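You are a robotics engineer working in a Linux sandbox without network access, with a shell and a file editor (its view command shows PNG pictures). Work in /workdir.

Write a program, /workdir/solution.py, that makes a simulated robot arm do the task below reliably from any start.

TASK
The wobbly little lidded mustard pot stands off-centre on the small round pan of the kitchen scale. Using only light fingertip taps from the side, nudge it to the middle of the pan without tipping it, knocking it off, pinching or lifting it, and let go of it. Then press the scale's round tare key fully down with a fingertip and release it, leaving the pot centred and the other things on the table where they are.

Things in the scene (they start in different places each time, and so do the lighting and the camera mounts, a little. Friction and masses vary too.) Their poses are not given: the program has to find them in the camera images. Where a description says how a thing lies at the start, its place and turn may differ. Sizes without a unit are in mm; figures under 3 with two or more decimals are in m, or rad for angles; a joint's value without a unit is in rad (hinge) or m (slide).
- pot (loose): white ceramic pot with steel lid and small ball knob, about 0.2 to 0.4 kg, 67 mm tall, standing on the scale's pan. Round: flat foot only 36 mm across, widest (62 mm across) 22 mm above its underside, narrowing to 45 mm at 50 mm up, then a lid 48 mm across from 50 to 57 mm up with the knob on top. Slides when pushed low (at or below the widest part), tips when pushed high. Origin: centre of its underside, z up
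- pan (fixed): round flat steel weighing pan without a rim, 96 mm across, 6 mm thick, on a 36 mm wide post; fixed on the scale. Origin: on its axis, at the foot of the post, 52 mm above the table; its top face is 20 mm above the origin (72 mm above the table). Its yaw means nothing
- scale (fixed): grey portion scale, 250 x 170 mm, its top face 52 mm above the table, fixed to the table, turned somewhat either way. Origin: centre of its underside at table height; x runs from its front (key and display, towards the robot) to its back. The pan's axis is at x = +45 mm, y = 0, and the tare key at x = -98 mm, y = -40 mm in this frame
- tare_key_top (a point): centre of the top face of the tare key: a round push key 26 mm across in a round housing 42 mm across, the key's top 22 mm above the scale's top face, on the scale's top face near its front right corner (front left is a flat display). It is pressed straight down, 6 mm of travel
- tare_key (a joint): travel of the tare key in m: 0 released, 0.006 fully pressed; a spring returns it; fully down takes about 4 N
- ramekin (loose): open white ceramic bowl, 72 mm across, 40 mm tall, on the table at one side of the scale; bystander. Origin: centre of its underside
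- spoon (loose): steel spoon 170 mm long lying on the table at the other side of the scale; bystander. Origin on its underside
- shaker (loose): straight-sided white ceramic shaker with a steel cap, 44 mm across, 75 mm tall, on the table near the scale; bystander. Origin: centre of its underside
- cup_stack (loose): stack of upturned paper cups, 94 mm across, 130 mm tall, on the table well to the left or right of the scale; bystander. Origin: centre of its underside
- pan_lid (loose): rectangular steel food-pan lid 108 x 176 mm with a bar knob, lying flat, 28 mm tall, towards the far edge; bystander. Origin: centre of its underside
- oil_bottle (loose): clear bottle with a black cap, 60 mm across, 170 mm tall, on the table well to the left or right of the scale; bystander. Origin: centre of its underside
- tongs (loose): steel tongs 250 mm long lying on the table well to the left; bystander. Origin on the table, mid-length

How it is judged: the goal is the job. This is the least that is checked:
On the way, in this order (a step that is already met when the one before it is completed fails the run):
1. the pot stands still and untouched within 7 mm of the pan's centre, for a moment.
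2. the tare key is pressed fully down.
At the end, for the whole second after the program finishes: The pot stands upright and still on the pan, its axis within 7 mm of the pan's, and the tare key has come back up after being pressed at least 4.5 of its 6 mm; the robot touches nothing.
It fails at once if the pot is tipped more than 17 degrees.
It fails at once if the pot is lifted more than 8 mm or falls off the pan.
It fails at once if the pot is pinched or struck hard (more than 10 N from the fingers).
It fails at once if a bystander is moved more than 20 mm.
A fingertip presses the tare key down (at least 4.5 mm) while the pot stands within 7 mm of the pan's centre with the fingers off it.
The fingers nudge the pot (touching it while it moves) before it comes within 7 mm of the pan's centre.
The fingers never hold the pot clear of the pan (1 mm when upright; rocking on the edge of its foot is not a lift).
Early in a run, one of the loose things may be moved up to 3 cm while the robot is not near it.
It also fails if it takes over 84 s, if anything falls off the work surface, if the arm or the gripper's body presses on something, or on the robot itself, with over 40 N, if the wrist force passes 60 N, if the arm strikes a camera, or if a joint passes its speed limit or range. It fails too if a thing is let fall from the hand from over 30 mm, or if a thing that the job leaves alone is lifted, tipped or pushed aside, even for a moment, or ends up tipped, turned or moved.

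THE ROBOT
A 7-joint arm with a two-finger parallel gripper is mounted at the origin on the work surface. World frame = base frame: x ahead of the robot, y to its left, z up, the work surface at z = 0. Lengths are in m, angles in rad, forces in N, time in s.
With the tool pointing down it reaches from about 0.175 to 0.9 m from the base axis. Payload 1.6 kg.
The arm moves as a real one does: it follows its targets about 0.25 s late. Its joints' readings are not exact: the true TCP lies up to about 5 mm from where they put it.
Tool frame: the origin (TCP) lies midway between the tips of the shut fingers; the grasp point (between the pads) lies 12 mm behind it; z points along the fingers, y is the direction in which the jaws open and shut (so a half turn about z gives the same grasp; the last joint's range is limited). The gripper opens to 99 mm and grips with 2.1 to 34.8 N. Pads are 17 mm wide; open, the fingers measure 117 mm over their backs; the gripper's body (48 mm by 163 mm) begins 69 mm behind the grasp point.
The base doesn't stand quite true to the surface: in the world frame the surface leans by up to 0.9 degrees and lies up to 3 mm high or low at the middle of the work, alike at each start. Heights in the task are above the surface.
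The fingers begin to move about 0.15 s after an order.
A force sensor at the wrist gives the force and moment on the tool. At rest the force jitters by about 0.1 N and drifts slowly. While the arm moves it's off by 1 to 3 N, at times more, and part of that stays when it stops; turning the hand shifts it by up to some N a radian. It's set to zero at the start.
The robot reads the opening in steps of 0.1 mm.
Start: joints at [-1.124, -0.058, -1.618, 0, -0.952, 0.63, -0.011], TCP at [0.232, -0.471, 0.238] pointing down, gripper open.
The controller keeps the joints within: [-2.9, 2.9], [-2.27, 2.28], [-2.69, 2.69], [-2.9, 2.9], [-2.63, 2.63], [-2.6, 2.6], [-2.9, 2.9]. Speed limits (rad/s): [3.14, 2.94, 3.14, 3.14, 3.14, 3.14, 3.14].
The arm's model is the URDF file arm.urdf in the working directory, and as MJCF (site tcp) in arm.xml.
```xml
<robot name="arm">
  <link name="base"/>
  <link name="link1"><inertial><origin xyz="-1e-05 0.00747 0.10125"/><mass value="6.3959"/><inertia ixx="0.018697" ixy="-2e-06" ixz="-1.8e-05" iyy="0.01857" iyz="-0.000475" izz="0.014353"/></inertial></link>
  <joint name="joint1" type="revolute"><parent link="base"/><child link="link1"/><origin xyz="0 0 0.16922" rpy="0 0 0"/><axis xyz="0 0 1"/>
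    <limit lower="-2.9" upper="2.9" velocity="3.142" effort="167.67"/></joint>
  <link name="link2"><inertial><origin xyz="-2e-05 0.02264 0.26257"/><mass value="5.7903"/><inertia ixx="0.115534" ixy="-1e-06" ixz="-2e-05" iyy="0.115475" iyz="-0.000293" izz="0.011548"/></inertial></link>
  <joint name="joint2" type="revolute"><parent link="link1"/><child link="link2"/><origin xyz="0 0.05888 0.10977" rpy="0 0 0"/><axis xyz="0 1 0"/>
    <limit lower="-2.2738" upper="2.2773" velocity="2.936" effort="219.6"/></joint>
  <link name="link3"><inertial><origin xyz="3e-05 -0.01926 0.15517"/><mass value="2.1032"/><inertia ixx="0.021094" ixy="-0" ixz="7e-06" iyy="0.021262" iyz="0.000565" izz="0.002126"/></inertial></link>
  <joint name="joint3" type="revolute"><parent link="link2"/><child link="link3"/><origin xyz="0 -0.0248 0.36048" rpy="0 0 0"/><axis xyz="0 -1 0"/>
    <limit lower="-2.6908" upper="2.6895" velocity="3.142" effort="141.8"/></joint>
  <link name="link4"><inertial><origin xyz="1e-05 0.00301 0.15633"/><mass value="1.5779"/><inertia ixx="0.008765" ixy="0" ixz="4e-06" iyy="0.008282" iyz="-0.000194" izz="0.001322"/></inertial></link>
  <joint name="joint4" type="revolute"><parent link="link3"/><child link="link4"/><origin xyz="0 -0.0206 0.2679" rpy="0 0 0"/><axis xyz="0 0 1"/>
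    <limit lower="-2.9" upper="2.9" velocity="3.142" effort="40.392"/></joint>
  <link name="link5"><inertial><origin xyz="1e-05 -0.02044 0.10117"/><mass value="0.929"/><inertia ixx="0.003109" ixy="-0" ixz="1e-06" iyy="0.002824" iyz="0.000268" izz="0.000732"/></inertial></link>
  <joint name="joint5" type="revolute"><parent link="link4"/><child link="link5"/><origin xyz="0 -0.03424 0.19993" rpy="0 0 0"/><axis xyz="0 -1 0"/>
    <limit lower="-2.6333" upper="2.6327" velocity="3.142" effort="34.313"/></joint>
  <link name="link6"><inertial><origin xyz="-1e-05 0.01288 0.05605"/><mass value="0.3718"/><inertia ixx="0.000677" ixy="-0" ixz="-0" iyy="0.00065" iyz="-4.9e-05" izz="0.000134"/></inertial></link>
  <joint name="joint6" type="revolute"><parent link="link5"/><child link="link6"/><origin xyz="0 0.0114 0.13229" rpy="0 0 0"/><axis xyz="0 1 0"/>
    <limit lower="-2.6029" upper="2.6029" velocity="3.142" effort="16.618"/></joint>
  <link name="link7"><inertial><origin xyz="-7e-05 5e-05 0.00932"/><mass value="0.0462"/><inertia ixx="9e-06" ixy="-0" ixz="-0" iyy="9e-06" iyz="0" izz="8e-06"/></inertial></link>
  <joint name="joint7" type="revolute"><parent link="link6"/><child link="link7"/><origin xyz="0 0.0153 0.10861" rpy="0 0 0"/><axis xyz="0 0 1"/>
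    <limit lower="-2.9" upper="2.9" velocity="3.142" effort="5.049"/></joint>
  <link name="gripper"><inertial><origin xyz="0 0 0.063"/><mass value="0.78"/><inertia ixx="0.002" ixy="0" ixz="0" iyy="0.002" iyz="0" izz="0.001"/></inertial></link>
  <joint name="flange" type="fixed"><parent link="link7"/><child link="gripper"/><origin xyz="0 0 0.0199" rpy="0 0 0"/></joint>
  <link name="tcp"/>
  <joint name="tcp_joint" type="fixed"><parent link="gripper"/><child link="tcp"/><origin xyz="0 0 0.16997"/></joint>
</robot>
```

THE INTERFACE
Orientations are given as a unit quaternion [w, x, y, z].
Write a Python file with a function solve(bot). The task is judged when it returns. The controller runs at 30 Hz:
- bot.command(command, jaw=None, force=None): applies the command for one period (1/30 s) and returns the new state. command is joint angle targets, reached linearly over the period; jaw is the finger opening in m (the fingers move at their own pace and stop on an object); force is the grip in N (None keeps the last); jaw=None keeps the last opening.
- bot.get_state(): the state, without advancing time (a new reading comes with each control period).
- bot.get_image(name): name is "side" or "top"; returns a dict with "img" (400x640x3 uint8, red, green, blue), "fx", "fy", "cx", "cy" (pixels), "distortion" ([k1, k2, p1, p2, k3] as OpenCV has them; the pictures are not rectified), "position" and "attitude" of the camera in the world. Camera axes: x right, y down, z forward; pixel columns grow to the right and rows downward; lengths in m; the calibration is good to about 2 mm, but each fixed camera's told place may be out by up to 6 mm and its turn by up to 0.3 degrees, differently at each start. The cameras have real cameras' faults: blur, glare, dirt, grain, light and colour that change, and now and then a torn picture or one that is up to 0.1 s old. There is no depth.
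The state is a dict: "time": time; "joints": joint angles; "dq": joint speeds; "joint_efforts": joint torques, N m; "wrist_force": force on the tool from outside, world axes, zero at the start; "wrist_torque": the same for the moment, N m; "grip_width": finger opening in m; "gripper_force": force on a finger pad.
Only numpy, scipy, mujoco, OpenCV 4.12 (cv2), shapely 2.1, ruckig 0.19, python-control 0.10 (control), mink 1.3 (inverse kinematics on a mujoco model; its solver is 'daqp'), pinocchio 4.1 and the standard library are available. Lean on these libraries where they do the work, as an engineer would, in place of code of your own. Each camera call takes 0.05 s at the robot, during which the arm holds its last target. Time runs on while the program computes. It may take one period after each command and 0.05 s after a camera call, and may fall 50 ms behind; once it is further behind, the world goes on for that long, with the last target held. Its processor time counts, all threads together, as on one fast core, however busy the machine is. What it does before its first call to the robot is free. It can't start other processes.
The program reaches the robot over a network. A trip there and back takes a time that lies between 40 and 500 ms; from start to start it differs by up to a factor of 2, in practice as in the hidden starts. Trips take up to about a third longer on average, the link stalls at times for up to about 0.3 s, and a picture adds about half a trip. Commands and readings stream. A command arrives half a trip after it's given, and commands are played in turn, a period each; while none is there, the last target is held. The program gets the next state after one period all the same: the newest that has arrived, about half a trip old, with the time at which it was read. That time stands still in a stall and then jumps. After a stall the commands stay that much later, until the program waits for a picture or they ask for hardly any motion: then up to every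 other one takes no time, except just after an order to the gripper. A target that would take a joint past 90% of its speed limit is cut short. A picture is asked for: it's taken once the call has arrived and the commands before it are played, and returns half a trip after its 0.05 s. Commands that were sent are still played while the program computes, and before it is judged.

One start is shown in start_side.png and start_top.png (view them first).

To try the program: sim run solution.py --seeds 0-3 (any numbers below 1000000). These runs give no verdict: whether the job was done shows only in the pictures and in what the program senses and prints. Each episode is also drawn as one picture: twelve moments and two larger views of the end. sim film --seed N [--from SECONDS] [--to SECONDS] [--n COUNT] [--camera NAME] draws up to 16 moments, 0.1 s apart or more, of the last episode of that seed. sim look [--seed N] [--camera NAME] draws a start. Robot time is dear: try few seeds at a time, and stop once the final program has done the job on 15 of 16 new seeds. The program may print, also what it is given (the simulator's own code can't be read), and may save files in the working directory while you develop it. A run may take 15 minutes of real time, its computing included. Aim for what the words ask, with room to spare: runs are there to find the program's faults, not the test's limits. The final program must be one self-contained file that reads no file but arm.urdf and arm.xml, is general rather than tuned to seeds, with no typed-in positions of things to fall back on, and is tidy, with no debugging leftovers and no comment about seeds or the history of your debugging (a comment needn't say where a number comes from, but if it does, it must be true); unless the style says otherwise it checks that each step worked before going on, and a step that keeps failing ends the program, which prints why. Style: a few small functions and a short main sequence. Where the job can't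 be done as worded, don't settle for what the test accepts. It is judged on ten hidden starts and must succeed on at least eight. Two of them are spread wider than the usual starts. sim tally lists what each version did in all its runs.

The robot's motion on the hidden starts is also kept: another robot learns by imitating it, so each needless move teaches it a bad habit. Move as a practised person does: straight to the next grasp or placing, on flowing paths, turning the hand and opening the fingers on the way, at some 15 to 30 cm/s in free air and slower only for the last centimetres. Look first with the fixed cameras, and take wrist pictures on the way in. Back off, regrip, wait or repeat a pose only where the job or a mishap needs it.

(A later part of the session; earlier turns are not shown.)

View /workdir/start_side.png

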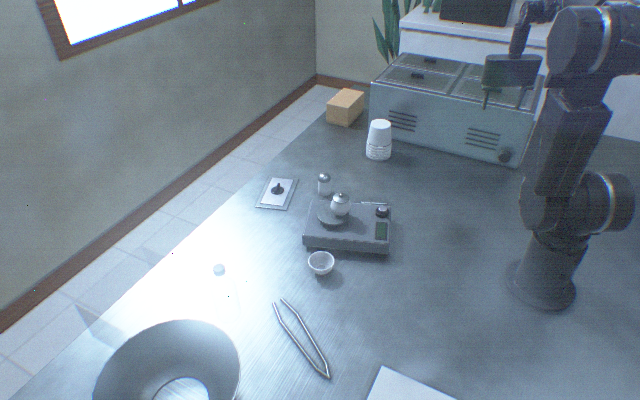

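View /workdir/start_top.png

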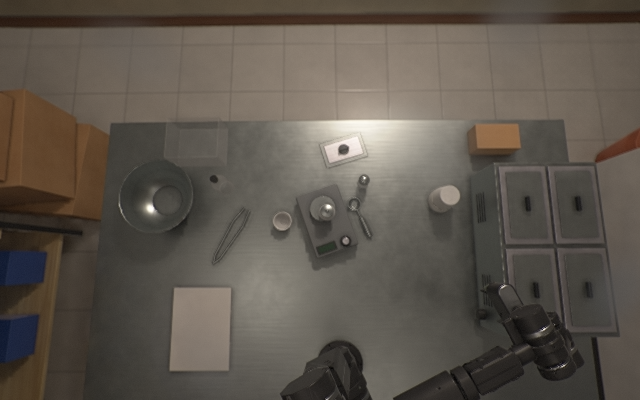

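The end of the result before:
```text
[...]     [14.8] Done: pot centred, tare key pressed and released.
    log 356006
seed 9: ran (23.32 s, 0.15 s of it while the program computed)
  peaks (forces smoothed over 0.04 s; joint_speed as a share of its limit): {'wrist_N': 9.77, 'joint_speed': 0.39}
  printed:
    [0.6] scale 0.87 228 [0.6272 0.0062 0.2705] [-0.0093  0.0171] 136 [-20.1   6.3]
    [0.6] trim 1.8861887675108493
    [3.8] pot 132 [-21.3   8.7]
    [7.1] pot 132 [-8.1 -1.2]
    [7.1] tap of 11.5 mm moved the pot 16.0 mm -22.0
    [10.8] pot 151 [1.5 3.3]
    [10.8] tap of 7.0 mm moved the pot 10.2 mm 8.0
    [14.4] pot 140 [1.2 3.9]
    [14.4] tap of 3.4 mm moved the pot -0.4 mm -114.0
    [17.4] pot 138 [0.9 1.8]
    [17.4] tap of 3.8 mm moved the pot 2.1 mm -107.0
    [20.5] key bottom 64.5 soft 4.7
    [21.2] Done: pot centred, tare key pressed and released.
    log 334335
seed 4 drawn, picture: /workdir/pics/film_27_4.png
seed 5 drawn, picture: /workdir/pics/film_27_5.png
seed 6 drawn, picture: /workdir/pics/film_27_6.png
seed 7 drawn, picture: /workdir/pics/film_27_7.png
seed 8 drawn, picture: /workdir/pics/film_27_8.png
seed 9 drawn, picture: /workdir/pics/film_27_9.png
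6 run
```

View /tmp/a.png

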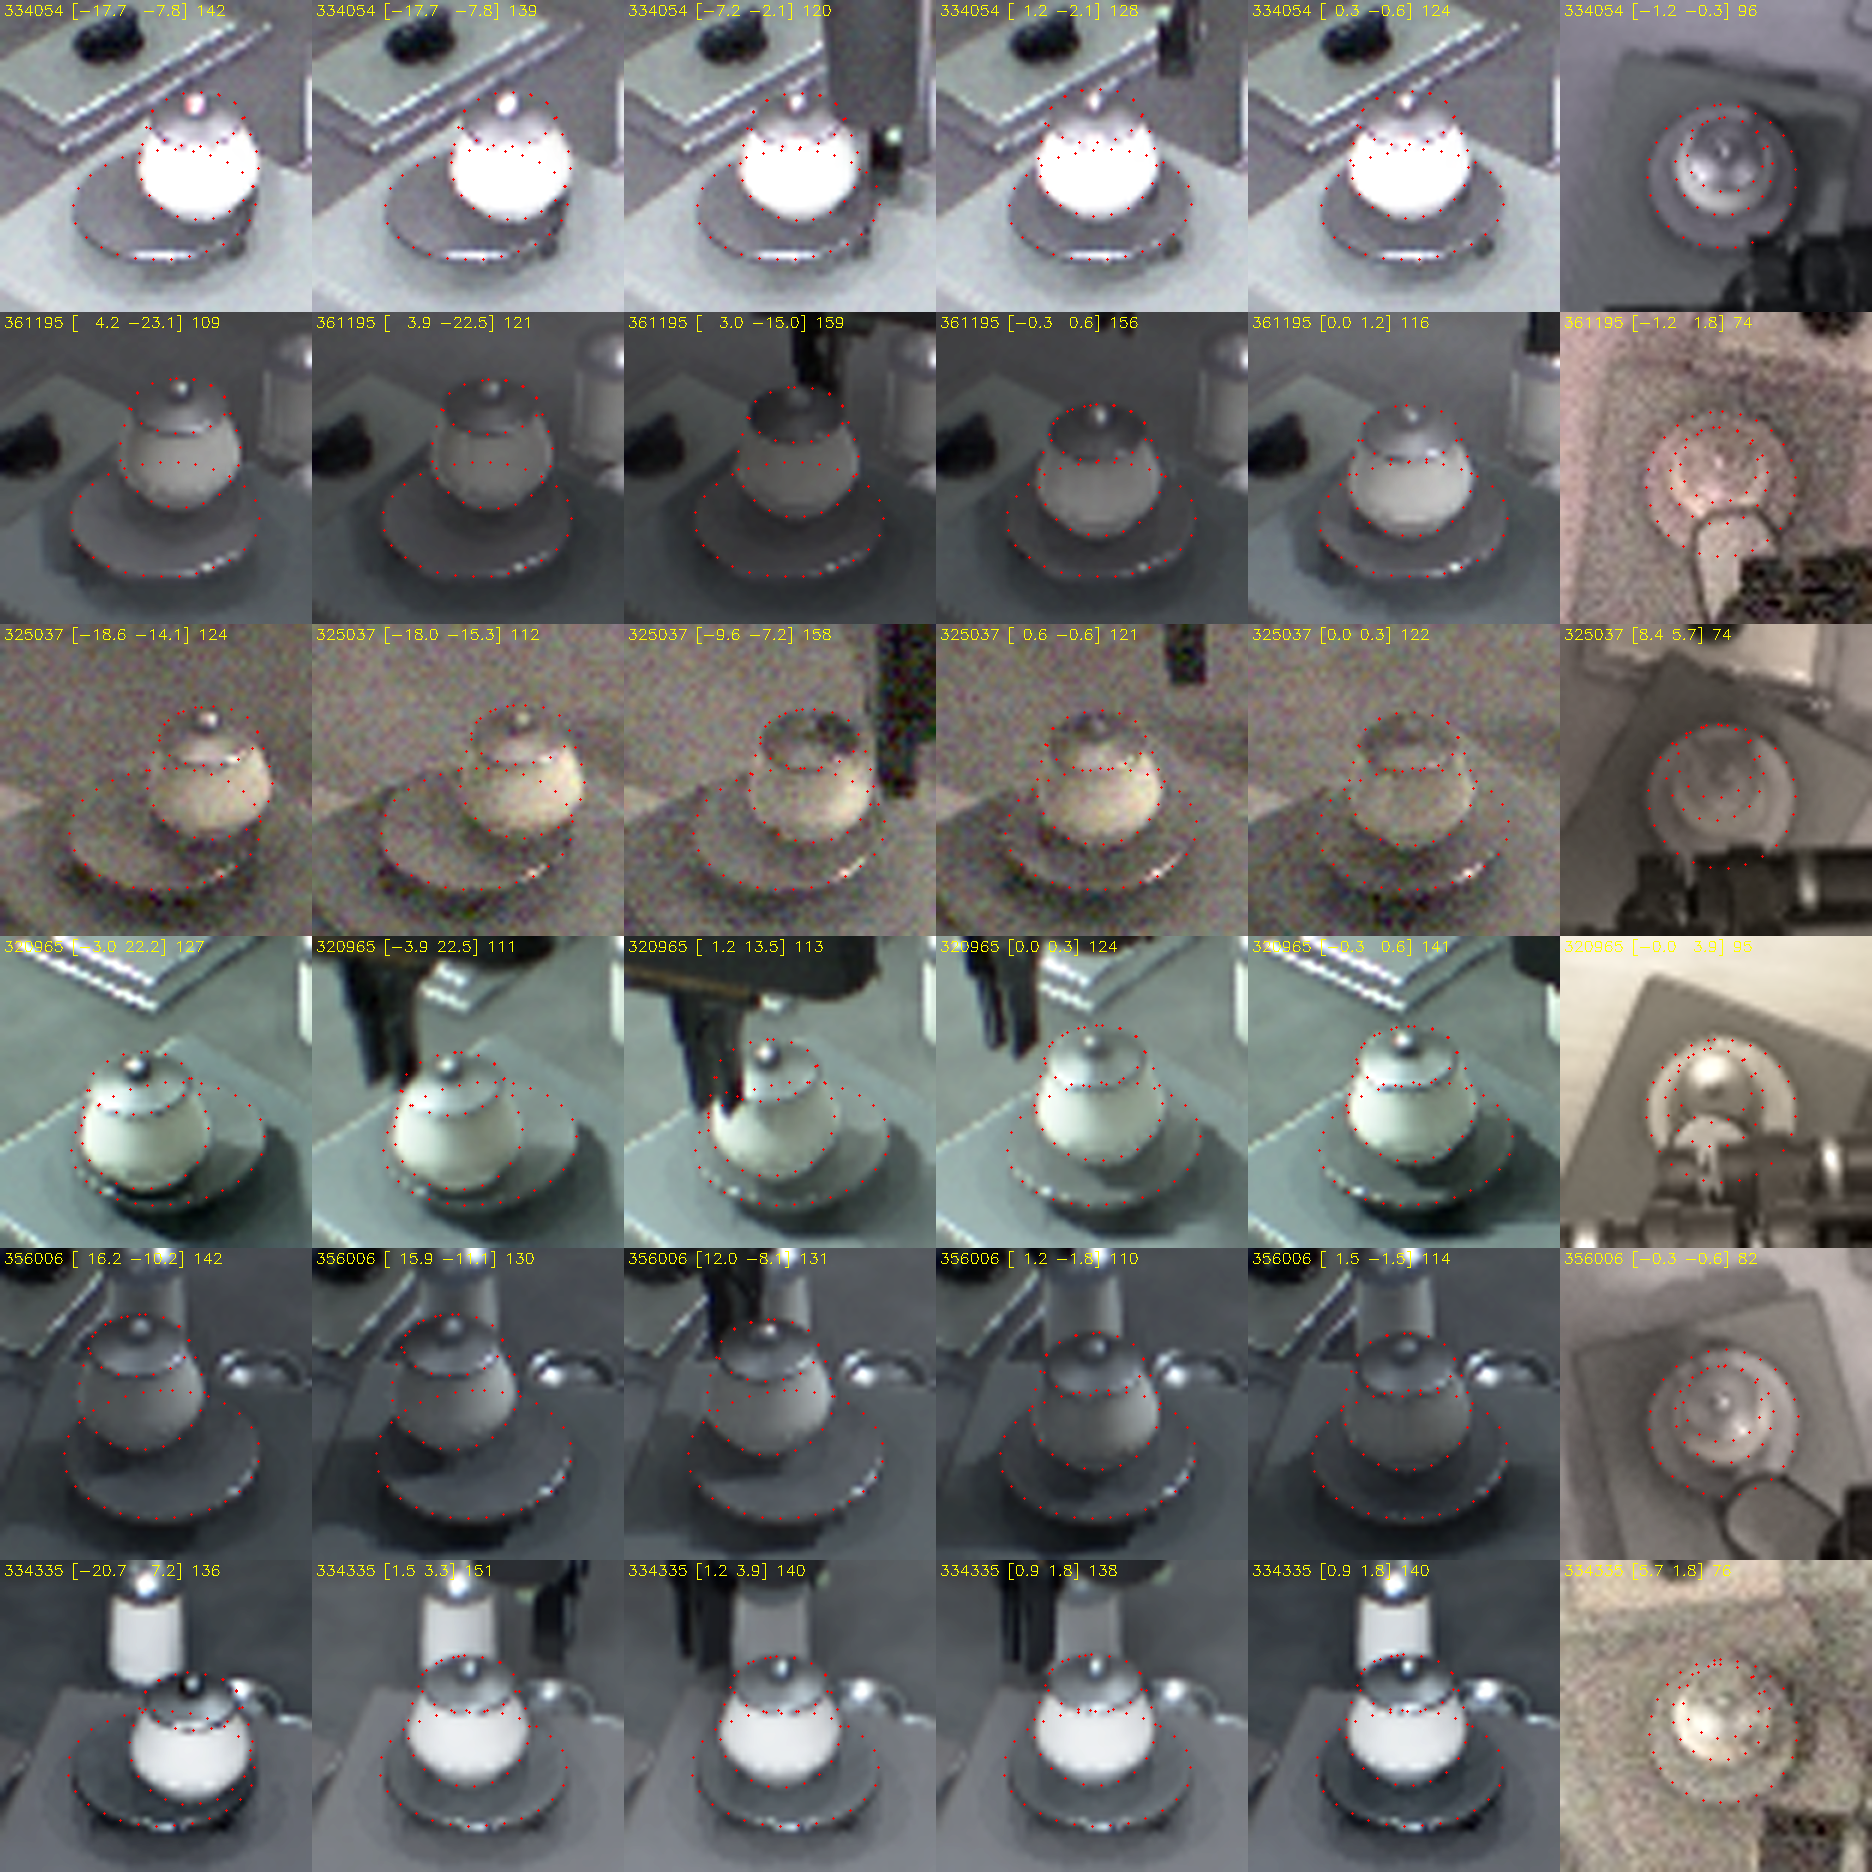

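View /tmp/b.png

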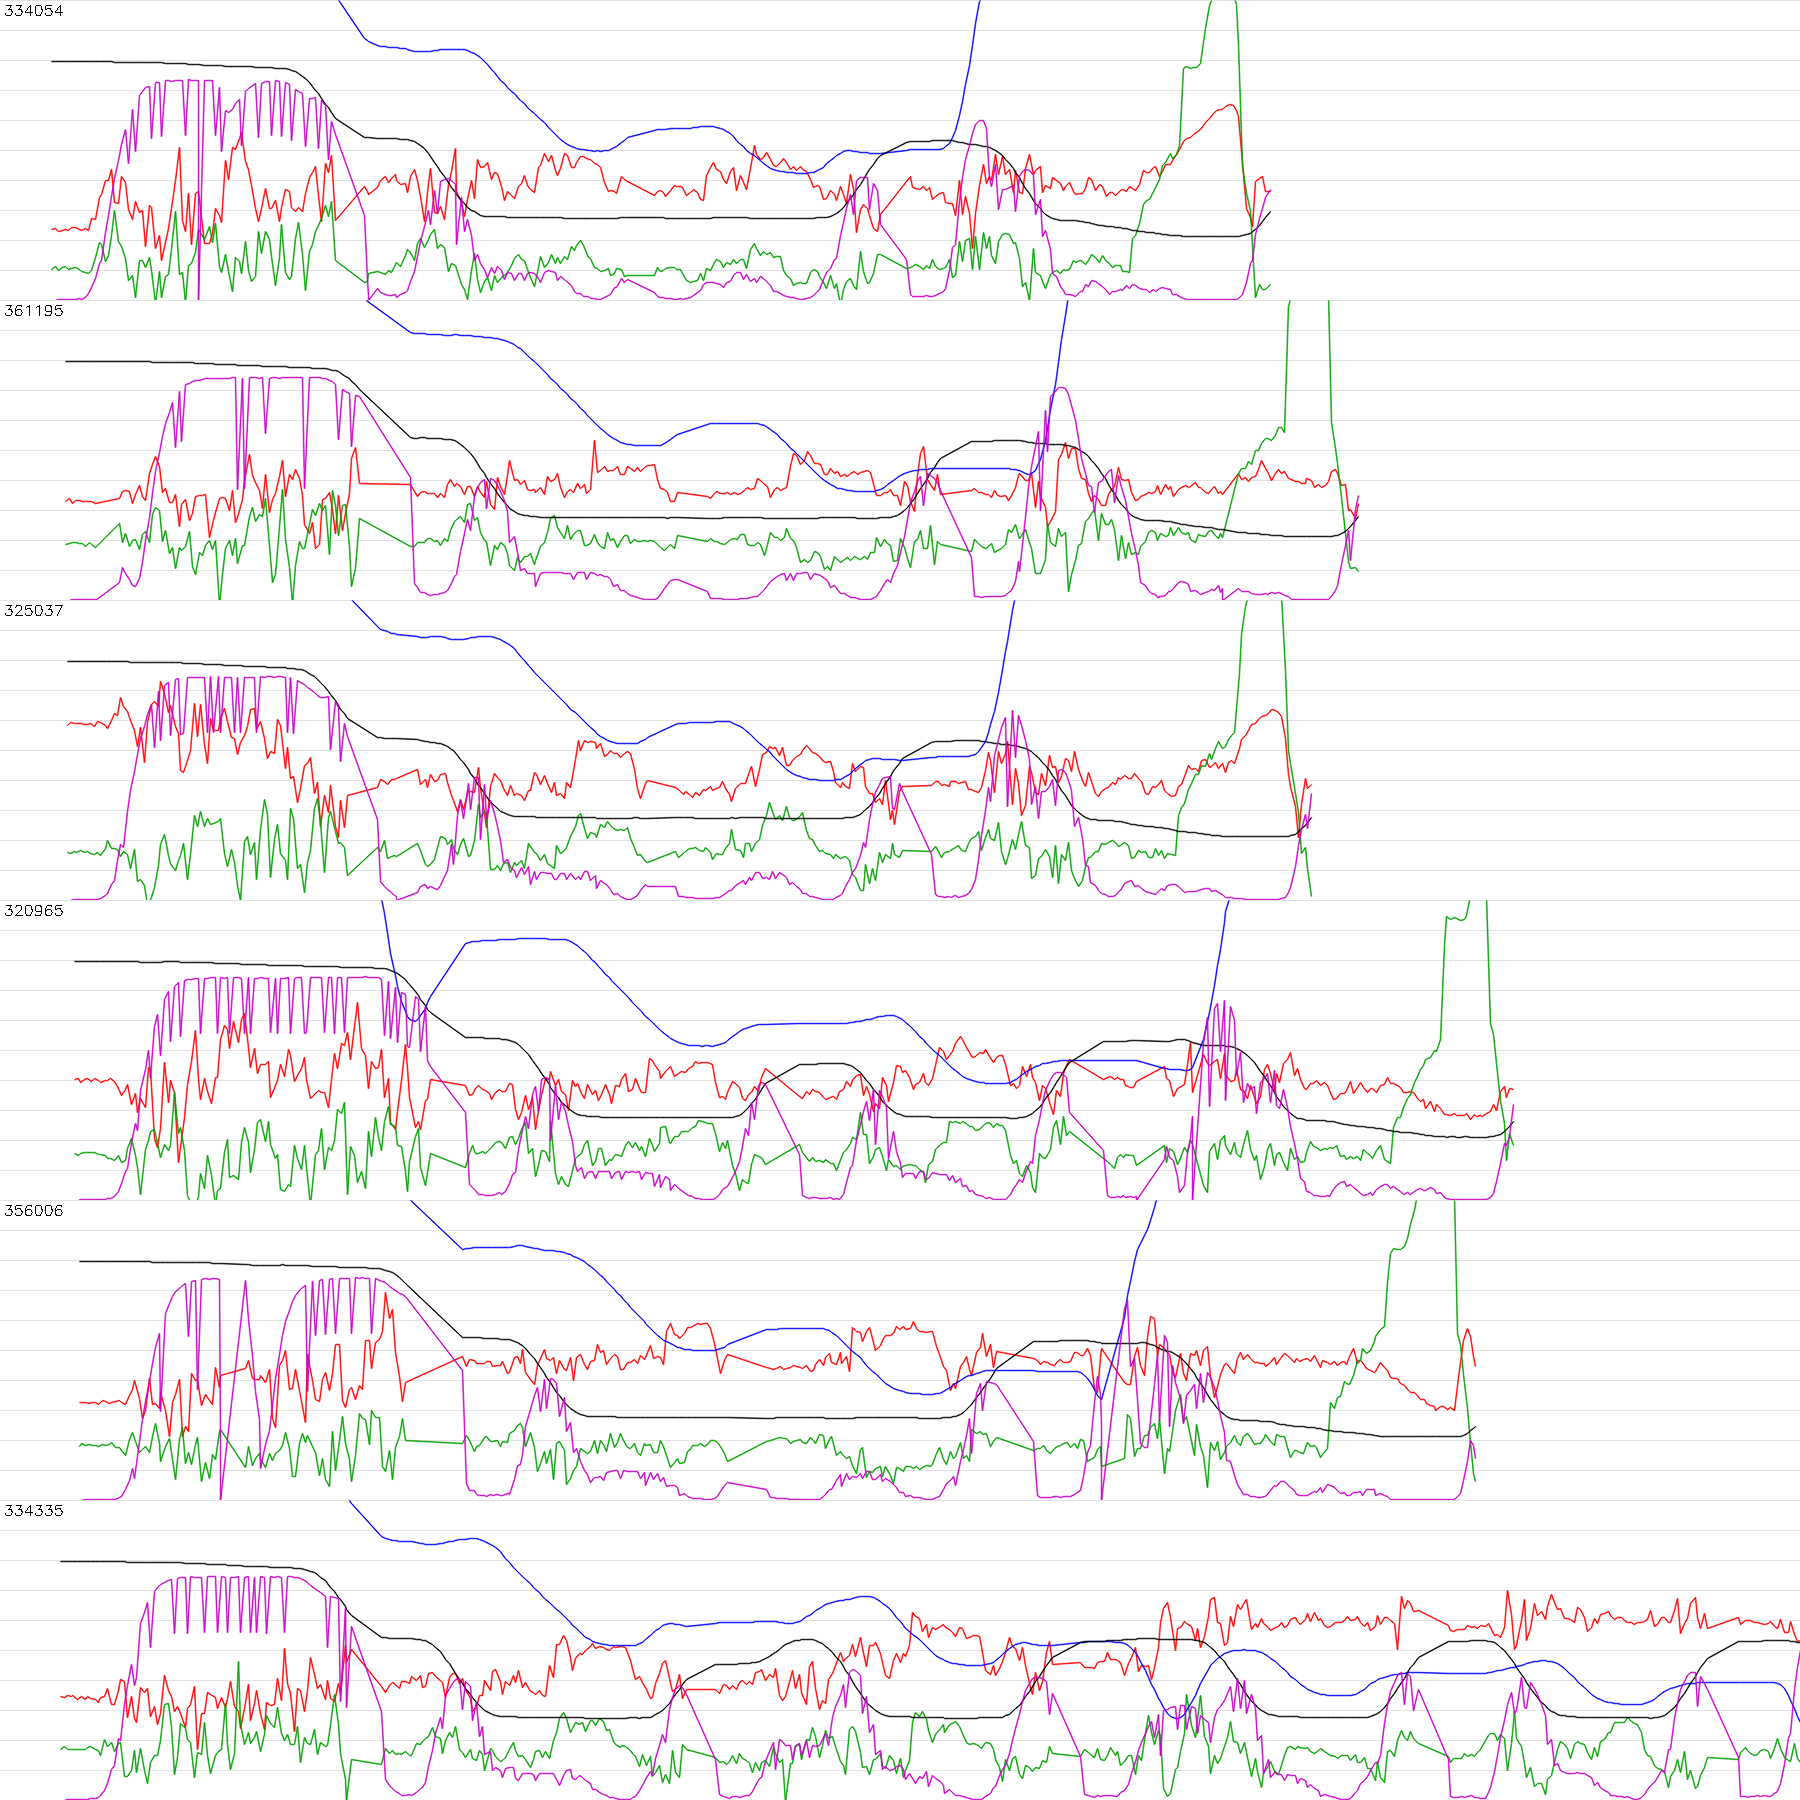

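```bash
cd /workdir; cat > dev/mid.py <<'E'
import sys,pickle,glob,io,contextlib,os; sys.path[:0]=['.','dev']
import numpy as np, cv2, solution as S
np.set_printoptions(suppress=True,linewidth=200,precision=1,floatmode='fixed')
class B:
    def __init__(s,*I): s.I={n:im for n,im,_ in I}
    def get_image(s,n): return s.I[n]
rows=[]
for tag in sys.argv[1:]:
    L,I,P=pickle.load(open(f'data/run_{tag}.pkl','rb')); b=B(*I[:2])
    with contextlib.redirect_stdout(io.StringIO()): sc,pan,_,_=S.survey(b)
    T=[]
    for x in [x for x in I if x[0]=='side'][1:4]:
        v=S.View(B(x),x[0]); s,o=v.fit(S.pot_shapes(pan),.039)
        print(tag,o*1e3,[v.fit([q],.008)[1]*1e3 for q in S.pot_shapes(pan+[*o,0])])
        u,w=v.project(pan+[0,0,.03])[0].astype(int); im=cv2.resize(x[1]['img'][w-24:w+24,u-24:u+24,::-1],None,fx=12,fy=12,interpolation=cv2.INTER_CUBIC); im=cv2.normalize(im,None,0,255,cv2.NORM_MINMAX)
        for pts,_ in S.pot_shapes(pan+[*o,0]):
            for q in v.outline(pts)[0][::2]: cv2.circle(im,tuple(((q-[u-24,w-24]+.5)*12).astype(int)),2,(0,0,255),-1)
        T.append(im)
    rows.append(np.hstack(T))
cv2.imwrite('/tmp/a.png',np.vstack(rows))
E
python dev/mid.py 334335 320965 348412
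```

View /tmp/a.png

```text
334335 [-21.3   8.7] [array([ 1.9, -3.2]), array([0.1, 0.7]), array([-1.7,  0.7])]
334335 [-8.1 -1.2] [array([ 0.4, -0.8]), array([-0.2,  0.7]), array([5.5, 7.0])]
334335 [1.5 3.3] [array([ 1.0, -1.4]), array([-1.1,  1.3]), array([ 0.7, -0.2])]
320965 [-3.9 22.5] [array([-1.1, -0.2]), array([-2.3, -1.1]), array([ 3.1, -0.8])]
320965 [ 1.2 13.5] [array([-1.7, -0.8]), array([-2.0, -0.5]), array([ 1.0, -1.1])]
320965 [0.0 0.3] [array([-1.1,  0.4]), array([-0.2,  0.1]), array([1.3, 1.3])]
348412 [-13.5 -19.2] [array([-1.1, -0.2]), array([ 0.7, -0.8]), array([0.4, 0.7])]
348412 [-11.1  -8.7] [array([-0.8, -0.8]), array([ 1.3, -0.5]), array([0.1, 0.4])]
348412 [0.9 1.5] [array([-0.2, -1.1]), array([ 1.9, -1.7]), array([-0.2,  1.9])]
```

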